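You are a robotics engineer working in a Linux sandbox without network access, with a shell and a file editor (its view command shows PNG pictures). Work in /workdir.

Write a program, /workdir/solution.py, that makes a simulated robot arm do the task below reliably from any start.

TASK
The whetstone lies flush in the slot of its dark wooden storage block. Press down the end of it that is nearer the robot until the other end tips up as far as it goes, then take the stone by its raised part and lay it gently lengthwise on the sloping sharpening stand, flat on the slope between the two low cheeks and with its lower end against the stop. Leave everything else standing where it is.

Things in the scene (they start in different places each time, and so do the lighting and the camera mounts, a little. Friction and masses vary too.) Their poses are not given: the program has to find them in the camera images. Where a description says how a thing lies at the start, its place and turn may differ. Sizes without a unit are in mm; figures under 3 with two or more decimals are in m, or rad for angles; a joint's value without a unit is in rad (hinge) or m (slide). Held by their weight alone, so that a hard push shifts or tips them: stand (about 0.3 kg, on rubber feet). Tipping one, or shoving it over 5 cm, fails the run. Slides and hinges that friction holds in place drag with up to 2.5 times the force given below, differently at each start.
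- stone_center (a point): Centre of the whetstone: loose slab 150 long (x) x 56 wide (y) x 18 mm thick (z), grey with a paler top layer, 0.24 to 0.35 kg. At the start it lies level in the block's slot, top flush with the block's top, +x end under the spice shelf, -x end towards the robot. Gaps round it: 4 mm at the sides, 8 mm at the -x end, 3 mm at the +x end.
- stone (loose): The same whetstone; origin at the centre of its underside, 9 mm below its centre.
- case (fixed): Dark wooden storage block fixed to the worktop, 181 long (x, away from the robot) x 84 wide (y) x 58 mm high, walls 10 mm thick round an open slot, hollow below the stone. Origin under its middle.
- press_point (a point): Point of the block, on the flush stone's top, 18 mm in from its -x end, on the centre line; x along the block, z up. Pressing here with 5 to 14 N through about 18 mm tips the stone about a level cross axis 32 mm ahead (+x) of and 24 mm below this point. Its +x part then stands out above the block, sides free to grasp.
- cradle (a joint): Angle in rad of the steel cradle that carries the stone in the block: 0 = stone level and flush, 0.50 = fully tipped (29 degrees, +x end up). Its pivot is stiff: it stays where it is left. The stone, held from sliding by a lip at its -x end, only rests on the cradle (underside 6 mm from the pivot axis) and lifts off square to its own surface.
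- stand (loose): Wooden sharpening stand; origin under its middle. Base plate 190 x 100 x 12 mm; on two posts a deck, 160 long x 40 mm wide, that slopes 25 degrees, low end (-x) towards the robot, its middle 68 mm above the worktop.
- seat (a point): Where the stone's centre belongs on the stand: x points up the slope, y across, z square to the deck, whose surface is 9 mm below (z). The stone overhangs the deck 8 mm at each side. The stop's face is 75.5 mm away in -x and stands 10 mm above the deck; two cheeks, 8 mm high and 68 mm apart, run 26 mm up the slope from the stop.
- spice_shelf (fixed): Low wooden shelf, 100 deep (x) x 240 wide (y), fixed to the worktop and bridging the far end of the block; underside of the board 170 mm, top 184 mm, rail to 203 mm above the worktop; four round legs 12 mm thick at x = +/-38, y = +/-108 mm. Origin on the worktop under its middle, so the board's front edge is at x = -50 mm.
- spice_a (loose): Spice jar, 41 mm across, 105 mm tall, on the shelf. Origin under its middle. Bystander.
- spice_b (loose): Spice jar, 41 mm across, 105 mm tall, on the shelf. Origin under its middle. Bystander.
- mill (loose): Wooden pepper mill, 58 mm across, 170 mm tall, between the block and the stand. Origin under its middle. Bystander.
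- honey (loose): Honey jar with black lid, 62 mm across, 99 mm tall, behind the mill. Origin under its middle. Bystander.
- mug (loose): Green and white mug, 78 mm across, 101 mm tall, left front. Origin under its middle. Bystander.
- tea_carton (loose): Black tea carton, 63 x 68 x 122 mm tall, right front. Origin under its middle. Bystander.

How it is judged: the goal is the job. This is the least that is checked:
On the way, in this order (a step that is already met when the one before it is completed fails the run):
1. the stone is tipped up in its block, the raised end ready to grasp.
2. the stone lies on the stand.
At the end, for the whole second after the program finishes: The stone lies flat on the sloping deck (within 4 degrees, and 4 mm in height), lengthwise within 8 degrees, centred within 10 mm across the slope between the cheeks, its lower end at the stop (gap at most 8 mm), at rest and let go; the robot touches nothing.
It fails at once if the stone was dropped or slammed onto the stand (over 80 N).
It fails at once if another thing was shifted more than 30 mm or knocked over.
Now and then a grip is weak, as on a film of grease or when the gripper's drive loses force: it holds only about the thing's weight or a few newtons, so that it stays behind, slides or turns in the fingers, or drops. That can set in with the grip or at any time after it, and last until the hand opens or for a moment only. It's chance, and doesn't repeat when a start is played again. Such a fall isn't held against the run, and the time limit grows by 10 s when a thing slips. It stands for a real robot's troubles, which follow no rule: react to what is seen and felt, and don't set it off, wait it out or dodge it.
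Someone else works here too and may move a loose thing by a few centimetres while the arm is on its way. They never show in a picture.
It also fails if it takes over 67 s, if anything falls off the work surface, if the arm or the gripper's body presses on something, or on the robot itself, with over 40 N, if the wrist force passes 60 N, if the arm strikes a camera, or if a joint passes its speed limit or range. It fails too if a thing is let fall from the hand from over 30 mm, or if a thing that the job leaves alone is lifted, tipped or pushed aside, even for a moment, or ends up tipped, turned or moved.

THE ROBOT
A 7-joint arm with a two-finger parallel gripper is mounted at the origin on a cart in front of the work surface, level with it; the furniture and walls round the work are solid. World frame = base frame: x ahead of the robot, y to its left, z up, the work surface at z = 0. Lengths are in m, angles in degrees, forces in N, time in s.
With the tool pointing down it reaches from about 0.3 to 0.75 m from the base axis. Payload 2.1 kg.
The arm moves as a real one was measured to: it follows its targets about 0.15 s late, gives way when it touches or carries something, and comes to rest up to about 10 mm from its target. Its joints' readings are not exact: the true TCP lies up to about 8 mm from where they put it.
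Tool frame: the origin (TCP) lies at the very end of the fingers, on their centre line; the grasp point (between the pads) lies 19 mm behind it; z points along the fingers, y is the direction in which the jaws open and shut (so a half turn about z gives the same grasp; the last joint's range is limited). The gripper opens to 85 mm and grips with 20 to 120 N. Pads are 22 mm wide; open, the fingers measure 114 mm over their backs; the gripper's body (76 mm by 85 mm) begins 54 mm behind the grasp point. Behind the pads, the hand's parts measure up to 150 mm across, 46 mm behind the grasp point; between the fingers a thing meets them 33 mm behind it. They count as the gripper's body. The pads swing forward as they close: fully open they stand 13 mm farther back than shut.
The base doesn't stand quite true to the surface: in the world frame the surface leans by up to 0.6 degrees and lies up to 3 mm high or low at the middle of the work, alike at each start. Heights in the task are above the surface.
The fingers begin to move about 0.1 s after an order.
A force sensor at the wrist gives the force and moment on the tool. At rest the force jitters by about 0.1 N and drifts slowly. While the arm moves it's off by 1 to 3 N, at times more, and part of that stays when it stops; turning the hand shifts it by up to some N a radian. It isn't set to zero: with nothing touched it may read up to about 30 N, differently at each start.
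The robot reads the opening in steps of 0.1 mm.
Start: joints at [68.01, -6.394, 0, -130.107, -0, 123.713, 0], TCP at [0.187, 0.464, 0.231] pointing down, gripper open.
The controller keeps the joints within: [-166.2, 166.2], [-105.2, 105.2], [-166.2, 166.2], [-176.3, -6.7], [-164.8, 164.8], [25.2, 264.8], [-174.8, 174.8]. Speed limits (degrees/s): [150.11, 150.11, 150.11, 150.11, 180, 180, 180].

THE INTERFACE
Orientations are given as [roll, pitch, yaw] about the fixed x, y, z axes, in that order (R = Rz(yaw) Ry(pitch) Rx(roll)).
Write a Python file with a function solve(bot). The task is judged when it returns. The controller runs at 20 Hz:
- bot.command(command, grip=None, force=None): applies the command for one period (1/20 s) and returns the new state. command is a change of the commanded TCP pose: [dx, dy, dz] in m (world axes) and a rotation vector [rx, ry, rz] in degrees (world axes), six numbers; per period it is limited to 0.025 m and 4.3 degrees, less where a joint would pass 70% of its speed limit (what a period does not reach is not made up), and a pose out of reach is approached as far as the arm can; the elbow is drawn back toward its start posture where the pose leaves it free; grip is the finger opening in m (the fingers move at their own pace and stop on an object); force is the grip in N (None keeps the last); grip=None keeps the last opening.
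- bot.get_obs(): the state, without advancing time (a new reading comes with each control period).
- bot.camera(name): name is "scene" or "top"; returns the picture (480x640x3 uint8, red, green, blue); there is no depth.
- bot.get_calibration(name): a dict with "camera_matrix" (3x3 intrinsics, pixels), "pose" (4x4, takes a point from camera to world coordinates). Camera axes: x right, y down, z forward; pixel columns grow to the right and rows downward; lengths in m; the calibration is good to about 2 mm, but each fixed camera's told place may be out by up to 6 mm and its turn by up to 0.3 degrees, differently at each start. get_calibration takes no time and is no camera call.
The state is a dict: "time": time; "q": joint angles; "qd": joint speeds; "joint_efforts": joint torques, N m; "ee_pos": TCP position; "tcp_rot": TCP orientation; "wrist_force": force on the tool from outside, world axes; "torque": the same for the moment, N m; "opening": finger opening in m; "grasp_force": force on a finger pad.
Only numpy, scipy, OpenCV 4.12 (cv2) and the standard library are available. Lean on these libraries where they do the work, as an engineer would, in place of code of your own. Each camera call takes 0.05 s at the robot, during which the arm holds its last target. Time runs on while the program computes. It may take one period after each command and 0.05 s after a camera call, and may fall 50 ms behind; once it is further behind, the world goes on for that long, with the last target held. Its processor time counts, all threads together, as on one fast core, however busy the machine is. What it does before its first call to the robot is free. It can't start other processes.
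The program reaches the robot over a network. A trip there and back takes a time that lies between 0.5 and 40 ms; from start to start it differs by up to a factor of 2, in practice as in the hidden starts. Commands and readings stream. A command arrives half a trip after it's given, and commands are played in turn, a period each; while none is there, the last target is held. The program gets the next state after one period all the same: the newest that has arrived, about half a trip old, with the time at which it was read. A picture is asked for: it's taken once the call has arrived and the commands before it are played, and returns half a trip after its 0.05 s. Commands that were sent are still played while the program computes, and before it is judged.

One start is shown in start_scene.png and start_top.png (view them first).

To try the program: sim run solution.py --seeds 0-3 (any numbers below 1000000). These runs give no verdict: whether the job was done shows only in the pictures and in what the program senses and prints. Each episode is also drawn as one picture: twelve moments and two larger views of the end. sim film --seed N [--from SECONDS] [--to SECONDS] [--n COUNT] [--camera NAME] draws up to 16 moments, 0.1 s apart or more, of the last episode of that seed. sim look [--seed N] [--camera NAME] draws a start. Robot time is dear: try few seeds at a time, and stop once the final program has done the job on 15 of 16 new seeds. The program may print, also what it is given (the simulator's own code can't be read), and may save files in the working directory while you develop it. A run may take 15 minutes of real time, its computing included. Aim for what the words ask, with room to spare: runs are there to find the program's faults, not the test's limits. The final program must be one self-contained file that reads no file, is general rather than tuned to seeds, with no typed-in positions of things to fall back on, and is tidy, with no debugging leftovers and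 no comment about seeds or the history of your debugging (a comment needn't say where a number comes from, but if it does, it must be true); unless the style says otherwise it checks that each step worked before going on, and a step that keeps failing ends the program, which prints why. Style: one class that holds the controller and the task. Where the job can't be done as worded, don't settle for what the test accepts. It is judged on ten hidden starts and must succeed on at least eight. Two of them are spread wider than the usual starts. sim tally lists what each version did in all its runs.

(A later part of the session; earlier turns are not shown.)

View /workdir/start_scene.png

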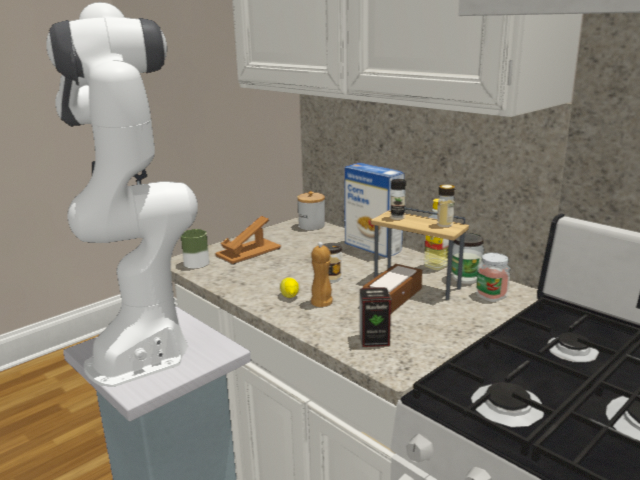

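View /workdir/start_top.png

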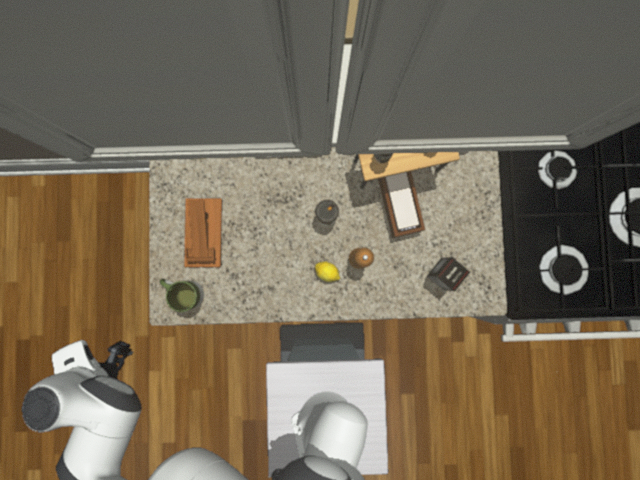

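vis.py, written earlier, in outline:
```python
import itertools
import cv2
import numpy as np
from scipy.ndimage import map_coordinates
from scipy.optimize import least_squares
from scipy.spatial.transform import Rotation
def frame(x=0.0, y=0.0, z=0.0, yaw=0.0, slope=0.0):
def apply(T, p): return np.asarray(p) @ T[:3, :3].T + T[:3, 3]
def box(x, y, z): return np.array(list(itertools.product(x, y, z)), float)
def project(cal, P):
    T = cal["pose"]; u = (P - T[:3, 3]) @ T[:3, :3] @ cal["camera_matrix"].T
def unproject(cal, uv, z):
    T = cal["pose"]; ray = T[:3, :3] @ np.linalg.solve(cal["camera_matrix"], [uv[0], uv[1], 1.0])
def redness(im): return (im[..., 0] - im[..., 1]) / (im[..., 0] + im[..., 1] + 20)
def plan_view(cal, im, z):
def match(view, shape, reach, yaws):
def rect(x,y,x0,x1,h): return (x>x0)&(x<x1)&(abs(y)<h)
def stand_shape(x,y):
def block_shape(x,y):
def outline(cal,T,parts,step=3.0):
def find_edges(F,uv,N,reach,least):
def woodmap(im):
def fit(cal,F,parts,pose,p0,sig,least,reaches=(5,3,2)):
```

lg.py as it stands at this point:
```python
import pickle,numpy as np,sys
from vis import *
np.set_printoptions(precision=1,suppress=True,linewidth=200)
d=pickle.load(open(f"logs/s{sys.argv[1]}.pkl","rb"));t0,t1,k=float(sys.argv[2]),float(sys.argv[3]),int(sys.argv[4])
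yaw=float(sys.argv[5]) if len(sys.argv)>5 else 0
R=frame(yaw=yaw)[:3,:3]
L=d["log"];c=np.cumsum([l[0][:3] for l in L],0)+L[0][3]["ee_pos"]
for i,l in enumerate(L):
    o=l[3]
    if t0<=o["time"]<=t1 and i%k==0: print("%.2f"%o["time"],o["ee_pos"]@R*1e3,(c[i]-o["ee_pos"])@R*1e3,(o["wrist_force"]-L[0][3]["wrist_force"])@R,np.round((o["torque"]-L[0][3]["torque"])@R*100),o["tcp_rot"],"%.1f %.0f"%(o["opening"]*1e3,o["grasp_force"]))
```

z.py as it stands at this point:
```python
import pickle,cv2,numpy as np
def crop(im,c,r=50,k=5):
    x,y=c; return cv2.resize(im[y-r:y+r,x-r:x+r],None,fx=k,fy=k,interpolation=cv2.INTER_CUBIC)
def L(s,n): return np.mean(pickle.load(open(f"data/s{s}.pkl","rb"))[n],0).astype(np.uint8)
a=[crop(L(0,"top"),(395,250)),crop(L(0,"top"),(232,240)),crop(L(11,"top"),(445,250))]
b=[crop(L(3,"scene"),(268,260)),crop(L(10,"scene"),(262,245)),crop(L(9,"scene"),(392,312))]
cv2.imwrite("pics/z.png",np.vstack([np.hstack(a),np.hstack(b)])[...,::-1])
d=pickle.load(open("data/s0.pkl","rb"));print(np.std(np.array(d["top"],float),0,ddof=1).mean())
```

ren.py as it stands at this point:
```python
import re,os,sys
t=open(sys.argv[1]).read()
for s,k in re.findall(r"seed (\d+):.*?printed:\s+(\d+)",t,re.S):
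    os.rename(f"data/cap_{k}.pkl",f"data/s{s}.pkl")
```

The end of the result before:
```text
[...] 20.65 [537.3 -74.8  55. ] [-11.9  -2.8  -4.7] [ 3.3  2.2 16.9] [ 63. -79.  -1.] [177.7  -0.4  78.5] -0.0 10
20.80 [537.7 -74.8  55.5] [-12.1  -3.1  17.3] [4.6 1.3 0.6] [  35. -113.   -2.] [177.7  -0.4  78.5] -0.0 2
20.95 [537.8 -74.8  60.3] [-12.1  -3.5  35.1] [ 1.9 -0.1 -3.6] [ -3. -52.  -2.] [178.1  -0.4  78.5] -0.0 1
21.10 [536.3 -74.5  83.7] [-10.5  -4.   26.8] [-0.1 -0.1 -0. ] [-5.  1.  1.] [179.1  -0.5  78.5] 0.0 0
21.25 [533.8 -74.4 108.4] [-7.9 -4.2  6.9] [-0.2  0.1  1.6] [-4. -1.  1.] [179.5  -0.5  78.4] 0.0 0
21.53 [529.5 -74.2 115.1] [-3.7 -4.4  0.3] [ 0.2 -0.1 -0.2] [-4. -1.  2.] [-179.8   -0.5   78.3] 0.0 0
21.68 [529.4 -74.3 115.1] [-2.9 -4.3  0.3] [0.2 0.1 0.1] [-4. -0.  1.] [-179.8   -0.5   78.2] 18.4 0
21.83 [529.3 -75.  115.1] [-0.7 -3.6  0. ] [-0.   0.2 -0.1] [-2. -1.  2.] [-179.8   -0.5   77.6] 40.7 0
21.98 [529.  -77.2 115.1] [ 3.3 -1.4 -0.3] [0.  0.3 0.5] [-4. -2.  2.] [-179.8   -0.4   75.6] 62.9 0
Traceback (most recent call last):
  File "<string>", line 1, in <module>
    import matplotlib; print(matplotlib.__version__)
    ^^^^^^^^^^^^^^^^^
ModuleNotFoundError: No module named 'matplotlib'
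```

```bash
cd /workdir; cat > pv.py <<'E'
import pickle,numpy as np,sys,cv2
from vis import *
d=pickle.load(open(f"logs/s{sys.argv[1]}.pkl","rb"));ts=[float(x) for x in sys.argv[2].split(",")];r=int(sys.argv[3]) if len(sys.argv)>3 else 65
rows=[]
for n in("scene","top"):
    row=[]
    for t in ts:
        _,o,im=min((p for p in d["pics"] if p[0]==n),key=lambda p:abs(p[1]["time"]-t))
        c=project(d["cal"][n],o["ee_pos"]+[0,0,.02]).astype(int);x0,y0=np.clip(c-r,0,[640-2*r,480-2*r]);k=400/(2*r)
        a=cv2.resize(im[y0:y0+2*r,x0:x0+2*r],(400,400),interpolation=cv2.INTER_CUBIC)
        u=(project(d["cal"][n],o["ee_pos"])-[x0,y0]+.5)*k;cv2.circle(a,tuple(u.astype(int)),2,(0,255,0),-1)
        cv2.putText(a,"%.1f"%o["time"],(5,20),0,.6,(255,255,0),2);row.append(a)
    rows.append(row)
cv2.imwrite("pics/z.png",np.vstack([np.hstack(r[i:i+4]+[np.zeros_like(a)]*(min(4,len(ts))-len(r[i:i+4]))) for i in range(0,len(ts),4) for r in rows])[...,::-1])
E
python3 pv.py 4 7.7,17.2,21.3,27.3,28.5,39.6,43,48 55; sim film --seed 4 --from 16.5 --to 16.6 --n 1 --camera scene
```

View /workdir/pics/z.png

```text
picture: /workdir/pics/part_0_4.png
```

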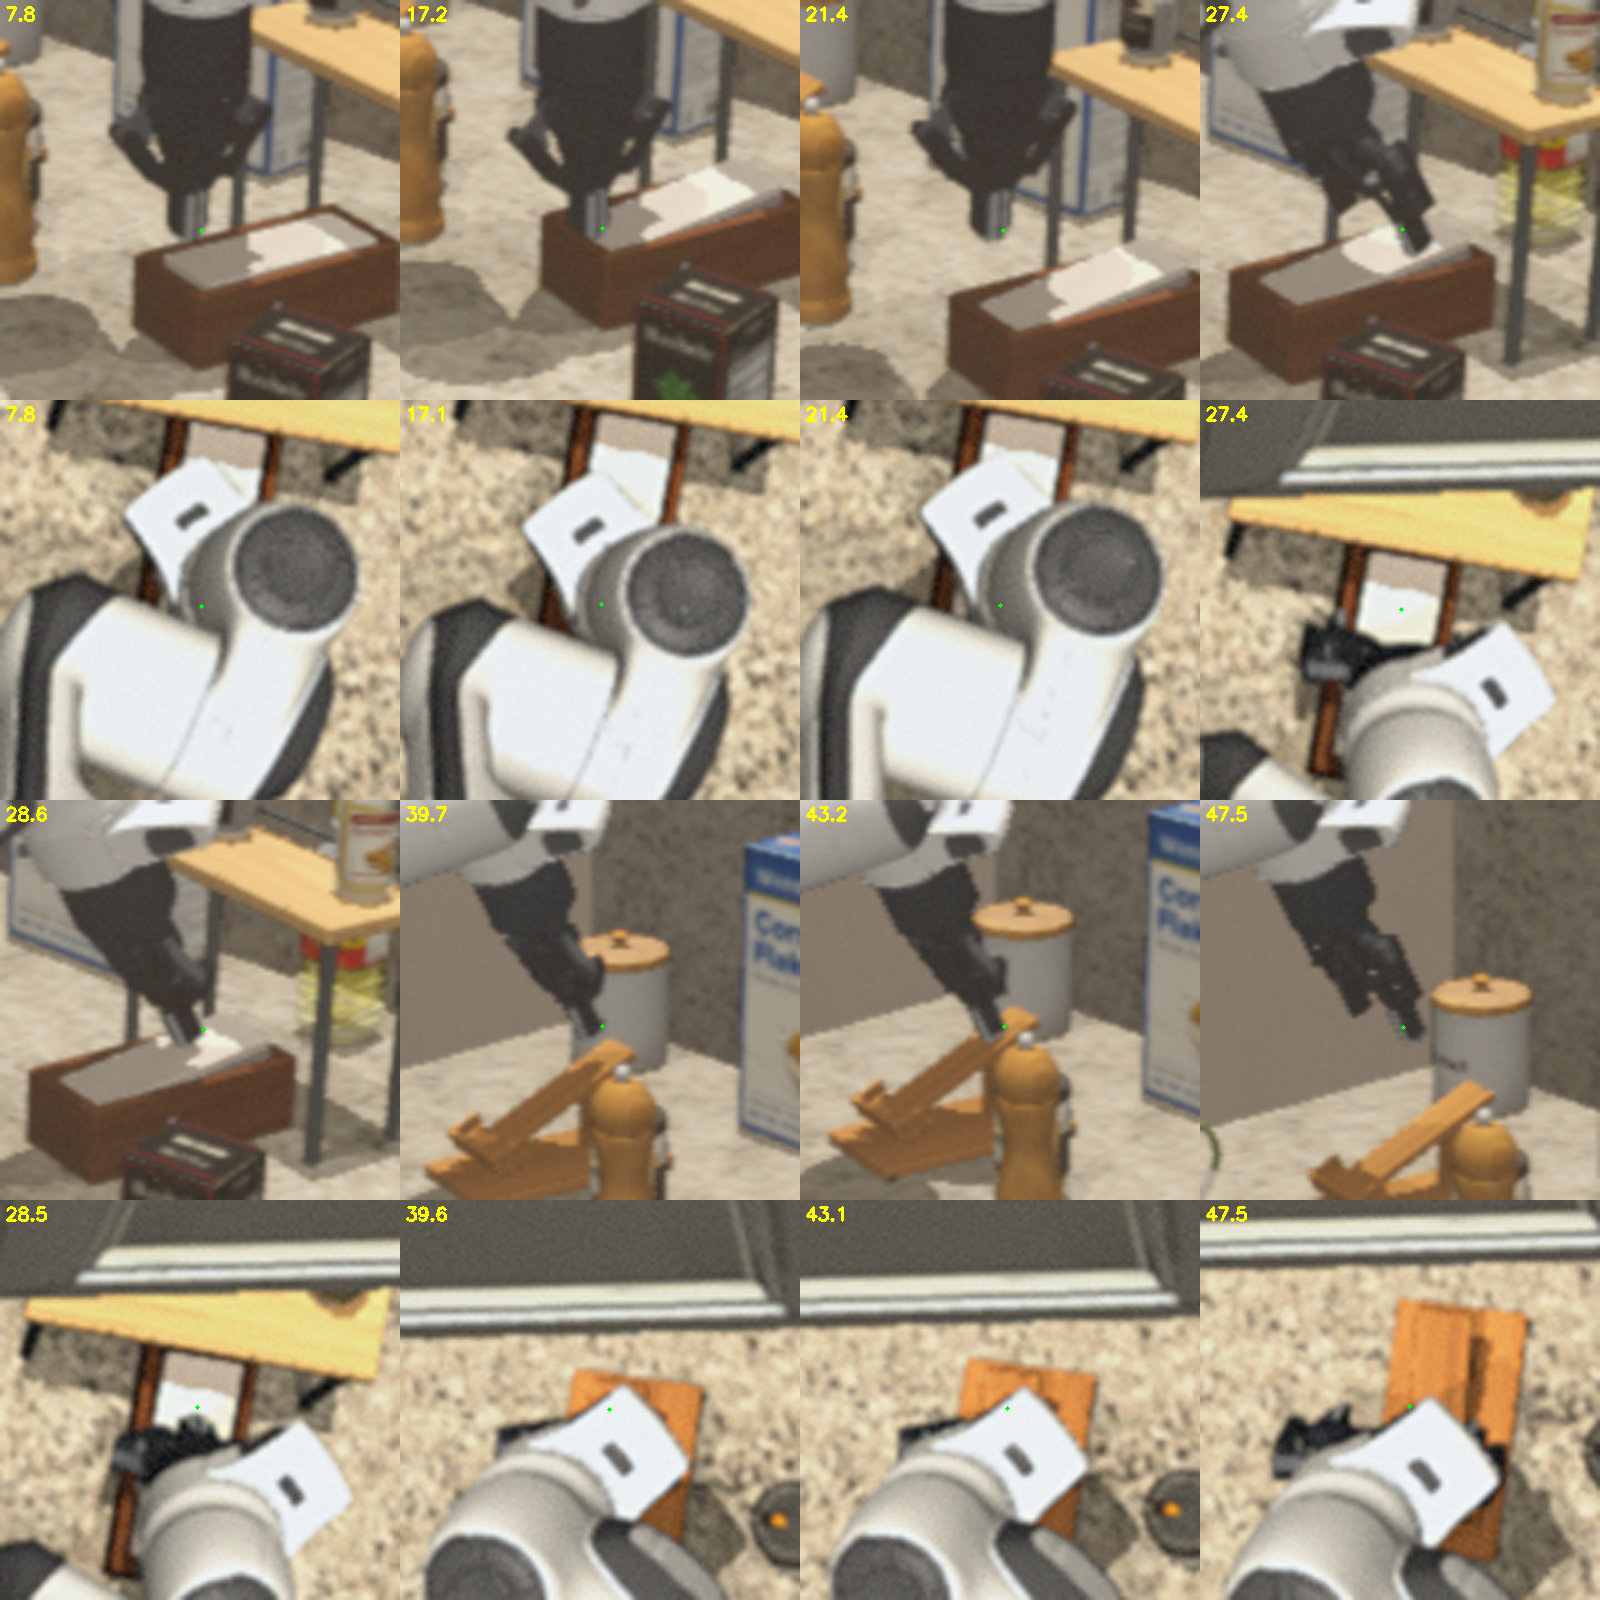

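```bash
cd /workdir; cat > base.py <<'E'
import itertools

import cv2
import numpy as np
from scipy.interpolate import PchipInterpolator
from scipy.ndimage import map_coordinates
from scipy.optimize import least_squares
from scipy.spatial.transform import Rotation, Slerp

cv2.setNumThreads(1)


# ---------------------------------------------------------------- geometry

def frame(x=0.0, y=0.0, z=0.0, yaw=0.0, slope=0.0, roll=0.0):
    """Pose whose x axis heads along `yaw` and climbs by `slope`."""
    pose = np.eye(4)
    pose[:3, :3] = Rotation.from_euler("xyz", [roll, -slope, yaw]).as_matrix()
    pose[:3, 3] = x, y, z
    return pose


def shifted(pose, offset):
    """The pose moved along the world axes."""
    moved = pose.copy()
    moved[:3, 3] += offset
    return moved


def apply(pose, points):
    return np.asarray(points) @ pose[:3, :3].T + pose[:3, 3]


def turn_between(a, b):
    """Rotation vector, in world axes, that takes pose a's orientation to b's."""
    return Rotation.from_matrix(b[:3, :3] @ a[:3, :3].T).as_rotvec()


def box(x, y, z):
    return np.array(list(itertools.product(x, y, z)), float)


def grid(*axes):
    return np.stack(np.meshgrid(*axes, indexing="ij"), -1).reshape(-1, len(axes))


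def span(reach, step):
    return np.arange(-round(reach / step), round(reach / step) + 1) * step


def project(camera, points):
    pose = camera["pose"]
    rays = (points - pose[:3, 3]) @ (pose[:3, :3] @ camera["camera_matrix"].T)
    return rays[..., :2] / rays[..., 2:]


# ------------------------------------------------------- the things' shapes

DOWN = np.diag([1.0, -1.0, -1.0, 1.0])  # tool pointing along a frame's -z, jaws along its y
SLOPE = np.radians(25)
SEAT = frame(0, 0, 0.068, slope=SLOPE) @ frame(z=0.009)
STAND = [box((-0.095, 0.095), (-0.05, 0.05), (0, 0.012)),
         apply(SEAT, box((-0.08, 0.08), (-0.02, 0.02), (-0.017, -0.009))),
         apply(SEAT, box((-0.0835, -0.0495), (-0.04, 0.04), (-0.017, -0.001)))]
BLOCK = [box((-0.0905, 0.0905), (-0.042, 0.042), (0, 0.058))]
BLOCK_TOP = 0.058
FLUSH_FACE = [box((-0.0725, 0.0775), (-0.028, 0.028), (BLOCK_TOP,))]
SHELF = box((0.05, 0.16), (-0.12, 0.12), (0.17, 0.184))  # in the block's frame
PIVOT = np.array([-0.0225, 0.0, 0.034])
FULL_TIP = 0.5
STONE = [box((-0.075, 0.075), (-0.028, 0.028), (-0.009, 0.009))]
FINGERTIPS = [box((-0.011, 0.011), (-0.008, 0.008), (-0.034, 0))]

AREA_X, AREA_Y, CELL = (0.26, 0.76), (-0.52, 0.52), 0.004


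def cradled(angle):
    """Pose of the stone's centre in the block's frame at a cradle angle."""
    return frame(*PIVOT, slope=angle) @ frame(0.025, 0, 0.015)


def hand_parts(opening):
    """Fingers, linkages, body and wrist as boxes in the tool frame."""
    inner, outer, knuckle = opening / 2, opening / 2 + 0.0145, 0.064 + 0.13 * opening
    return [box((-0.011, 0.011), (inner, outer), (-0.04, -0.004)),
            box((-0.011, 0.011), (-outer, -inner), (-0.04, -0.004)),
            np.vstack([box((-0.018, 0.018), (-outer, outer), (-0.036,)),
                       box((-0.02, 0.02), (-knuckle, knuckle), (-0.065, -0.095))]),
            box((-0.038, 0.038), (-0.043, 0.043), (-0.17, -0.073)),
            np.vstack([box((-0.045, 0.045), (-0.045, 0.045), (-0.3, -0.16)),
                       box((0.04, 0.085), (0.04, 0.085), (-0.215, -0.185))])]


# ------------------------------------------------------------------ vision

def redness(image):
    """High on the wooden things, whether lit or in shadow."""
    return (image[..., 0] - image[..., 1]) / (image[..., 0] + image[..., 1] + 20)


def plan_view(camera, image, height):
    """The picture resampled on a level grid; rows run along x, columns along y."""
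    x, y = np.arange(*AREA_X, CELL), np.arange(*AREA_Y, CELL)
    pixels = project(camera, grid(x, y, [height])).reshape(len(x), len(y), 2)
    return cv2.remap(image, pixels.astype(np.float32), None, cv2.INTER_LINEAR)


def rectangle(x, y, low, high, half_width):
    return (x > low) & (x < high) & (abs(y) < half_width)


def stand_template(x, y):
    return (rectangle(x, y, -0.095, 0.095, 0.05),
            rectangle(x, y, -0.111, 0.111, 0.066) & ~rectangle(x, y, -0.097, 0.097, 0.052))


def block_template(x, y):
    rim = rectangle(x, y, -0.0905, 0.02, 0.042) & ~rectangle(x, y, -0.0805, 0.03, 0.032)
    around = rectangle(x, y, -0.108, 0.02, 0.064) & ~rectangle(x, y, -0.096, 0.03, 0.054)
    return rim, around | rectangle(x, y, -0.07, 0.02, 0.026)


def match_template(view, template, yaws):
    """Best (contrast, [x, y, yaw]) of a template's bright part against its dark part."""
    x, y = np.meshgrid(span(0.13, CELL), span(0.13, CELL), indexing="ij")
    found = []
    for yaw in yaws:
        c, s = np.cos(yaw), np.sin(yaw)
        bright, dark = template(c * x + s * y, c * y - s * x)
        kernel = (bright / bright.sum() - dark / dark.sum()).astype(np.float32)
        _, contrast, _, (col, row) = cv2.minMaxLoc(cv2.filter2D(view, -1, kernel))
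        found.append((contrast, np.array([AREA_X[0] + row * CELL, AREA_Y[0] + col * CELL, yaw])))
    return max(found, key=lambda item: item[0])


def cover(camera, solids, margin=0):
    """Mask of the pixels covered by convex solids given in world coordinates."""
    mask = np.zeros((480, 640), np.uint8)
    for solid in solids:
        hull = cv2.convexHull(np.round(16 * project(camera, solid)).astype(np.int32))
        cv2.fillConvexPoly(mask, hull, 1, shift=4)
    return cv2.dilate(mask, None, iterations=margin) if margin else mask


def sample(image, pixels, order=1):
    return map_coordinates(image, [pixels[..., 1], pixels[..., 0]], order=order, mode="nearest")


def outline(camera, pose, parts, hidden=None):
    """Points (object frame) on the visible silhouette of convex parts, and outward image normals."""
    points, normals = [np.zeros((0, 3))], [np.zeros((0, 2))]
    for part in parts:
        corners = project(camera, apply(pose, part))
        hull = cv2.convexHull(corners.astype(np.float32), returnPoints=False)[:, 0]
        others = cover(camera, [apply(pose, other) for other in parts if other is not part])
        for a, b in zip(hull, np.roll(hull, -1)):
            along = corners[b] - corners[a]
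            length = np.hypot(*along)
            if length < 4:
                continue
            normal = np.array([along[1], -along[0]]) / length
            share = np.linspace(1.5 / length, 1 - 1.5 / length, int(length / 2))[:, None]
            pixels = corners[a] + share * along
            visible = sample(others, pixels + 1.5 * normal, 0) == 0
            if hidden is not None:
                visible &= sample(hidden, pixels, 0) == 0
            points.append((part[a] + share * (part[b] - part[a]))[visible])
            normals.append(np.tile(normal, (visible.sum(), 1)))
    return np.vstack(points), np.vstack(normals)


def find_edges(feature, pixels, normals, reach):
    """Where the feature falls most steeply along each normal, and by how much."""
    offsets = span(reach + 1, 0.5)
    line = pixels[:, None] + offsets[:, None] * normals[:, None]
    sideways = (normals[:, ::-1] * [1, -1])[:, None]
    profile = sum(sample(feature, line + k * sideways) for k in (-1, 0, 1)) / 3
    fall = profile[:, :-4] - profile[:, 4:]
    peak = np.clip(fall.argmax(1), 1, fall.shape[1] - 2)
    before, top, after = (fall[np.arange(len(peak)), peak + k] for k in (-1, 0, 1))
    offset = offsets[peak + 2] + 0.25 * (before - after) / np.minimum(before - 2 * top + after, -1e-6)
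    return pixels + offset[:, None] * normals, np.where((top >= before) & (top >= after), top, 0)


def best_shift(cues, pose, shifts):
    """The world shift of a pose that lays its outlines on the most edges, and that share of them.

    A cue is (camera, feature, parts, hidden): the feature falls by at least 1 across an edge.
    """
    score, count = np.zeros(len(shifts)), 1
    for camera, feature, parts, hidden in cues:
        points, normals = outline(camera, pose, parts, hidden)
        moves = project(camera, pose[:3, 3] + shifts) - project(camera, pose[:3, 3])
        moves, index = np.unique(np.round(moves) @ [1, 1j], return_inverse=True)
        pixels = project(camera, apply(pose, points)) + np.c_[moves.real, moves.imag][:, None]
        fall = sample(feature, pixels - 1.2 * normals) - sample(feature, pixels + 1.2 * normals)
        score += np.clip(fall / 2, -0.3, 1).sum(1)[index]
        count += len(points)
    best = np.argmax(score - 20 * np.linalg.norm(shifts, axis=1))
    return shifts[best], score[best] / count


def fit_edges(cues, pose_of, start, prior, sigma, reaches=(3, 2, 1.5)):
    """Parameters that lay the outlines on image edges; per cue, the points that agree and all points."""
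    params = np.array(start, float)
    for reach in reaches:
        pose, matches = pose_of(params), []
        for camera, feature, parts, hidden in cues:
            points, normals = outline(camera, pose, parts, hidden)
            edges, fall = find_edges(feature, project(camera, apply(pose, points)), normals, reach)
            good = fall > 1
            matches.append((camera, points[good], normals[good], edges[good], len(points)))

        def misfits(p):
            at = pose_of(p)
            return [((project(camera, apply(at, points)) - edges) * normals).sum(1)
                    for camera, points, normals, edges, _ in matches]

        def residuals(p):
            robust = [np.sign(m) * np.sqrt(np.log1p((m / 0.6) ** 2) / 2) for m in misfits(p)]
            return np.concatenate(robust + [(p - prior) / sigma])

        params = least_squares(residuals, params, x_scale=sigma, max_nfev=8).x
    agreeing = np.array([(abs(m) < 1).sum() for m in misfits(params)])
    return params, agreeing, np.array([match[-1] for match in matches])
E
cat base.py > e2.py; cat >> e2.py <<'E'

class Task:
    def __init__(self, bot):
        self.bot = bot
        self.cameras = {name: bot.get_calibration(name) for name in ("top", "scene")}
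        self.state = bot.get_obs()
        self.offset = np.zeros(3)
        self.goal = self.reading()
        self.sent = self.goal.copy()
        self.trail = [self.goal] * 5
        self.trim = np.zeros(6)
        self.forces = [self.state["wrist_force"]]
        self.opening, self.squeeze = None, None
        self.white = {}

    def reading(self):
        pose = np.eye(4)
        pose[:3, :3] = Rotation.from_euler("xyz", self.state["tcp_rot"], degrees=True).as_matrix()
        pose[:3, 3] = self.state["ee_pos"]
        return pose

    def tool(self):
        return shifted(self.reading(), self.offset)

    def force(self, periods=2):
        return np.mean(self.forces[-periods:], axis=0)

    def step(self, goal=None, servo=1.0):
        if goal is not None:
            self.goal = goal
        self.trail = self.trail[1:] + [self.goal]
        due, now = self.trail[1], self.reading()
        error = np.r_[due[:3, 3] - now[:3, 3], turn_between(now, due)]
        rate = np.r_[self.trail[2][:3, 3] - self.trail[0][:3, 3], turn_between(self.trail[0], self.trail[2])] * 10
        for part, slow in ((slice(0, 3), 0.04), (slice(3, 6), 0.1)):
            error[part] -= rate[part] * (error[part] @ rate[part]) / (rate[part] @ rate[part] + slow ** 2)
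        if np.ndim(servo):
            error[:3] = servo @ error[:3]
        else:
            error *= servo
        self.trim = np.clip(self.trim + 0.13 * error, -TRIM_LIMIT, TRIM_LIMIT)
        target = shifted(self.goal, self.trim[:3])
        target[:3, :3] = Rotation.from_rotvec(self.trim[3:]).as_matrix() @ target[:3, :3]
        move, turn = target[:3, 3] - self.sent[:3, 3], turn_between(self.sent, target)
        move /= max(1, np.linalg.norm(move) / 0.024)
        turn /= max(1, np.linalg.norm(turn) / np.radians(4.2))
        self.sent = shifted(self.sent, move)
        self.sent[:3, :3] = Rotation.from_rotvec(turn).as_matrix() @ self.sent[:3, :3]
        self.state = self.bot.command(np.r_[move, np.degrees(turn)], grip=self.opening, force=self.squeeze)
        self.forces.append(self.state["wrist_force"])

    def hold(self, seconds, servo=0.0):
        for _ in range(round(seconds * 20)):
            self.step(servo=servo)

    def settle(self, tolerance=0.001, seconds=1.0):
        for _ in range(round(seconds * 20)):
            self.step()
            error = self.trail[0][:3, 3] - self.state["ee_pos"]
            if np.linalg.norm(error) < tolerance and np.linalg.norm(self.goal[:3,3] - self.state["ee_pos"]) < tolerance and abs(self.state["qd"]).max() < 1.5:
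                break

    def move(self, *poses, speed=0.25):
        poses = [self.goal] + [shifted(pose, -self.offset) for pose in poses]
        legs = [max(np.linalg.norm(b[:3, 3] - a[:3, 3]) / speed, np.linalg.norm(turn_between(a, b)) / 1.0, 0.05)
                for a, b in zip(poses, poses[1:])]
        knots = np.r_[0, np.cumsum(legs)]
        position = PchipInterpolator(knots, [pose[:3, 3] for pose in poses])
        rotation = Slerp(knots, Rotation.from_matrix([pose[:3, :3] for pose in poses]))
        ramp = np.hanning(11)
        pace = np.convolve(np.ones(int(np.ceil(knots[-1] * 20))), ramp)[1:-1]
        for at in np.minimum(np.cumsum(pace) / pace.sum(), 1) * knots[-1]:
            goal = np.eye(4)
            goal[:3, :3], goal[:3, 3] = rotation(at).as_matrix(), position(at)
            self.step(goal)

    def feel(self, direction, speed, limit, distance):
        zero, start = self.force(4), self.goal
        across = np.eye(3) - np.outer(direction, direction)
        for travelled in np.arange(speed / 20, distance, speed / 20):
            self.step(shifted(start, direction * travelled), servo=across)
            if (zero - self.force()) @ direction > limit:
                return True
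        return False

    def look(self):
        views = {}
        for name in self.cameras:
            image = self.bot.camera(name).astype(np.float32)
            if name not in self.white:
                self.white[name] = np.median(plan_view(self.cameras[name], image, 0)[15:90, 40:-40], axis=(0, 1))
            r, g, b = cv2.split(image / self.white[name].astype(np.float32))
            views[name] = {"wood": (r - g) / 0.05, "grey": (b - r) / 0.04, "pale": b / 0.2, "dark": -np.minimum(g, 0.7) / 0.1,
                           "red": redness(image)}
        self.state = self.bot.get_obs()
        return views

    def cues(self, views, feature, parts, solids=(), names=("top", "scene")):
        return [(self.cameras[n], views[n][feature], parts, cover(self.cameras[n], solids, 1)) for n in names]

    def survey(self):
        views = self.look()
        top, yaws = self.cameras["top"], np.radians(span(49, 7))
        flat = lambda p: frame(p[0], p[1], 0, p[2])
        loose = np.array([0.02, 0.02, 0.2])
        _, start = match_template(plan_view(top, views["top"]["red"], 0.012), stand_template, yaws)
        p, a, n = fit_edges(self.cues(views, "wood", STAND, names=["top"]), flat, start, start, loose, (5, 3, 2))
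        self.stand = flat(p); print("stand", p, a, n)
        _, start = match_template(plan_view(top, views["top"]["red"], BLOCK_TOP), block_template, yaws)
        shelf = [apply(flat(start), SHELF)]
        cues = self.cues(views, "pale", FLUSH_FACE, shelf, ["top"]) + self.cues(views, "dark", BLOCK, shelf, ["top"])
        p, a, n = fit_edges(cues, flat, start, start, loose, (4, 2, 1.5))
        self.block = flat(p); print("block", p, a, n)
        middle = frame(*(self.block[:3, 3] + self.stand[:3, 3]) / 2)
        local = lambda pose, parts: [apply(np.linalg.inv(middle) @ pose, part) for part in parts]
        cues = (self.cues(views, "wood", local(self.stand, STAND), names=["scene"])
                + self.cues(views, "wood", local(self.block, BLOCK), names=["scene"])
                + self.cues(views, "pale", local(self.block, FLUSH_FACE), names=["scene"]))
        eye = self.cameras["scene"]["pose"]
        shift, sc = best_shift(cues, middle, grid(span(0.03, 0.002), span(0.03, 0.002), [0]) @ eye[:3, :3].T)
        p, a, n = fit_edges(cues, lambda p: middle @ frame(*p), np.r_[shift, 0, 0, 0], np.r_[shift, 0, 0, 0], np.array([0.006] * 3 + [0.008] * 3))
        print("scene", shift, sc, p, a, n)
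        self.cameras["scene"] = dict(self.cameras["scene"], pose=middle @ np.linalg.inv(middle @ frame(*p)) @ eye)

    def find_fingertips(self, reach, sigma):
        views, tool = self.look(), self.tool()
        cues = self.cues(views, "dark", FINGERTIPS, [apply(tool, p) for p in hand_parts(0)[2:]])
        shift, sc = best_shift(cues, tool, grid(*[span(reach, 0.002)] * 3))
        p, a, n = fit_edges(cues, lambda p: shifted(tool, p), shift, np.zeros(3), np.full(3, sigma), (2, 1.5))
        self.offset = self.offset + p
        print("%.1f tips" % self.state["time"], shift * 1e3, sc, p * 1e3, a, n, self.offset * 1e3)

    def run(self):
        np.set_printoptions(precision=3,suppress=True)
        self.survey()
        B = self.block; Bi=np.linalg.inv(B)
        loc=lambda s:print("%.1f"%self.state["time"],s,apply(Bi,self.tool()[:3,3])*1e3,self.force()-self.forces[0])
        self.opening, self.squeeze = 0.0, 60
        look = B @ frame(-0.05, 0, 0.21, slope=np.radians(45)) @ DOWN
        a = self.tool(); a[2, 3] = 0.26; a[:2,3]+=[.03,-.02]
        b = shifted(look, -0.03*B[:3,0]+[0, 0, 0.04]); 
        self.move(a, b, look, speed=0.35); self.settle(0.003)
        self.find_fingertips(0.02, 0.01)
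        self.move(B @ frame(-0.056, 0, 0.17) @ DOWN, B @ frame(-0.056, 0, 0.072) @ DOWN); self.settle(); loc("hover")
        self.find_fingertips(0.004, 0.002)
        zero=self.force(4)
        print(self.feel(np.array([0, 0, -1.0]), 0.02, 2.5, 0.03)); loc("contact")
        self.offset[2] += BLOCK_TOP - self.tool()[2, 3]
        start=self.goal;z0=self.reading()[2,3]
        for i in range(70):
            depth=z0-self.reading()[2,3];f=self.force()[2]-zero[2]
            self.step(shifted(start,[0,0,-.001*i]-B[:3,0]*(0.62*depth+.0001*f)),servo=0.0)
            if f>28: break
        loc("pressed");print(depth)
        self.move(B @ frame(-0.062, 0, 0.05) @ DOWN,B @ frame(-0.058, 0, 0.10) @ DOWN,speed=.12);self.look()
        ST=B@cradled(.5);G=ST@frame(.036,0,-.014)@DOWN
        self.opening=.08
        self.move(G@frame(z=-.05));self.settle(.003);self.look()
        self.move(G,speed=.08);self.settle();loc("grasp");self.look()
        self.opening,self.squeeze=0,100
        self.hold(.8);loc("closed");self.look()
        up=lambda x,z:shifted(G,B[:3,0]*x+[0,0,z])
        self.move(up(.003,.02),up(0,.05),speed=.08);self.hold(.3);loc("lifted");self.look()
        self.move(up(-.026,.06),up(-.03,.12),up(-.04,.2),speed=.15);self.hold(.3);self.look()
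        S=self.stand@SEAT;P=S@frame(.036+.034,0,-.014)@DOWN
        look=self.stand@frame(.02,0,.24,slope=np.radians(42))@DOWN
        self.move(shifted(look,[0,0,.04]),look,speed=.3);self.settle(.003);self.look()
        self.move(shifted(P,[0,0,.02]));self.settle();self.look()
        print(self.feel(np.array([0,0,-1.]),.02,4,.04));self.hold(.3);self.look()
        print(self.feel(-S[:3,0],.02,6,.04));self.hold(.3);self.look()
        self.opening=.08;self.hold(.6);self.look()
        self.move(self.tool()@frame(z=-.06),shifted(look,[-.08,0,.03]));self.hold(.3);self.look()

TRIM_LIMIT = np.array([0.02] * 3 + [0.06] * 3)
def solve(bot): Task(bot).run()
E
cat > off.py <<'E'
import pickle,sys,time,numpy as np
import e2
np.set_printoptions(precision=4,suppress=True,linewidth=150)
class B:
    def __init__(s,d): s.d=d
    def get_calibration(s,n): return s.d[n+"_cal"]
    def get_obs(s): return s.d["obs"]
    def camera(s,n): return s.d[n][0]
for s in range(12):
    d=pickle.load(open(f"data/s{s}.pkl","rb"));t=e2.Task(B(d));t0=time.process_time();t.survey();print(s,time.process_time()-t0)
    x=np.arange(.03,.08,.0005);g=e2.apply(t.block,e2.grid(x,np.linspace(-.02,.02,9),[.184]));im=d["top"][0].astype(float)
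    c=e2.sample(im[...,0]-im[...,2],e2.project(t.cameras["top"],g)).reshape(len(x),-1).mean(1);print("  shelf",x[np.argmax(c[6:]-c[:-6])+3])
E
OMP_NUM_THREADS=1 python3 off.py
```

```text
stand [0.4974 0.2615 0.1094] [106] [106]
block [ 0.4527 -0.1823 -0.0665] [51 69] [58 70]
scene [-0.0009  0.0018  0.002 ] 0.7223024624060854 [ 0.0071  0.0087 -0.0009 -0.0008 -0.0047  0.0182] [82 73 51] [ 99 100  62]
0 0.9011378069999998
  shelf 0.05350000000000002
stand [ 0.5007 -0.2588 -0.0463] [105] [105]
block [0.4585 0.3224 0.265 ] [52 55] [60 75]
scene [ 0.0079 -0.0063  0.0018] 0.6177779269883357 [ 0.0155  0.0033 -0.003   0.0104 -0.0096  0.0157] [85 70 33] [122  77  46]
1 0.8379307389999999
  shelf 0.05600000000000002
stand [ 0.5031  0.3318 -0.2268] [106] [106]
block [ 0.468  -0.2312 -0.297 ] [51 68] [58 71]
scene [-0.0089  0.0081  0.    ] 0.7148796819871471 [ 0.0001  0.0145 -0.0017  0.0057 -0.0062  0.0162] [83 79 48] [110 103  66]
2 0.8762223580000001
  shelf 0.05400000000000002
stand [ 0.5142 -0.2126 -0.1687] [103] [103]
block [0.4494 0.1884 0.1527] [49 66] [56 68]
scene [-0.006   0.0053 -0.0001] 0.8838364655116819 [ 0.0056  0.0152 -0.0066  0.0123 -0.0102  0.0059] [92 80 37] [125  81  50]
3 0.6962451330000006
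  shelf 0.05300000000000002
stand [ 0.5761  0.185  -0.1714] [105] [105]
block [ 0.5701 -0.2019 -0.2114] [61 56] [62 74]
scene [0. 0. 0.] 0.7078128928568825 [ 0.0068  0.0073 -0.0036  0.0057 -0.0029  0.017 ] [69 79 60] [104  96  60]
4 0.45607383400000057
  shelf 0.05350000000000002
stand [ 0.4809 -0.2456 -0.2285] [102] [102]
block [0.4724 0.2755 0.3955] [56 53] [60 74]
scene [0. 0. 0.] 0.7006043527640549 [ 0.0061  0.0066 -0.004   0.0172 -0.014   0.0093] [80 56 35] [131  74  43]
5 0.45805538599999984
  shelf 0.05300000000000002
stand [ 0.4814  0.3348 -0.0848] [106] [106]
block [ 0.472  -0.1527 -0.1735] [52 65] [59 72]
scene [-0.0029  0.0055  0.0058] 0.7010277018827551 [ 0.0043  0.0131  0.0021  0.0043 -0.0073  0.0126] [73 78 60] [106 101  63]
6 0.47339818499999975
  shelf 0.05450000000000002
stand [ 0.4607 -0.2096  0.166 ] [106] [106]
block [0.4573 0.3028 0.381 ] [58 60] [60 74]
scene [-0.0014  0.0014  0.    ] 0.7522528395693526 [ 0.0043  0.0086 -0.0053  0.0055 -0.0098  0.0115] [74 67 39] [116  74  43]
7 0.49985630699999994
  shelf 0.05350000000000002
stand [ 0.452   0.2459 -0.0672] [105] [105]
block [ 0.4485 -0.1987 -0.3445] [52 61] [59 72]
scene [ 0.0019 -0.0009  0.0019] 0.8665637969970703 [ 0.0132  0.0096 -0.0028  0.002  -0.0013  0.01  ] [99 89 49] [110 103  65]
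8 0.5058030949999992
  shelf 0.05350000000000002
stand [ 0.4868 -0.2765  0.206 ] [106] [106]
block [0.4351 0.2573 0.0781] [53 54] [57 70]
scene [-0.0044  0.0069  0.0058] 0.641632214714499 [ 0.0015  0.0125  0.0004  0.0139 -0.0069  0.0178] [82 66 31] [117  84  52]
9 0.47202664099999936
  shelf 0.05650000000000002
stand [0.4949 0.2438 0.168 ] [101] [101]
block [ 0.5783 -0.2283 -0.1794] [60 55] [60 72]
scene [0.0013 0.0016 0.0056] 0.7286102594113817 [ 0.0106  0.0075  0.0025  0.0027 -0.0023  0.0182] [86 77 47] [97 95 59]
10 0.4699624810000005
  shelf 0.05200000000000002
stand [ 0.5139  0.1533 -0.1864] [104] [105]
block [ 0.4635 -0.322  -0.1786] [61 68] [61 76]
scene [-0.0005 -0.0005 -0.0019] 0.6032807935748183 [ 0.0108  0.0097 -0.0098  0.0048 -0.0098  0.0118] [66 84 30] [110 106  65]
11 0.5176314449999992
  shelf 0.05600000000000002
```

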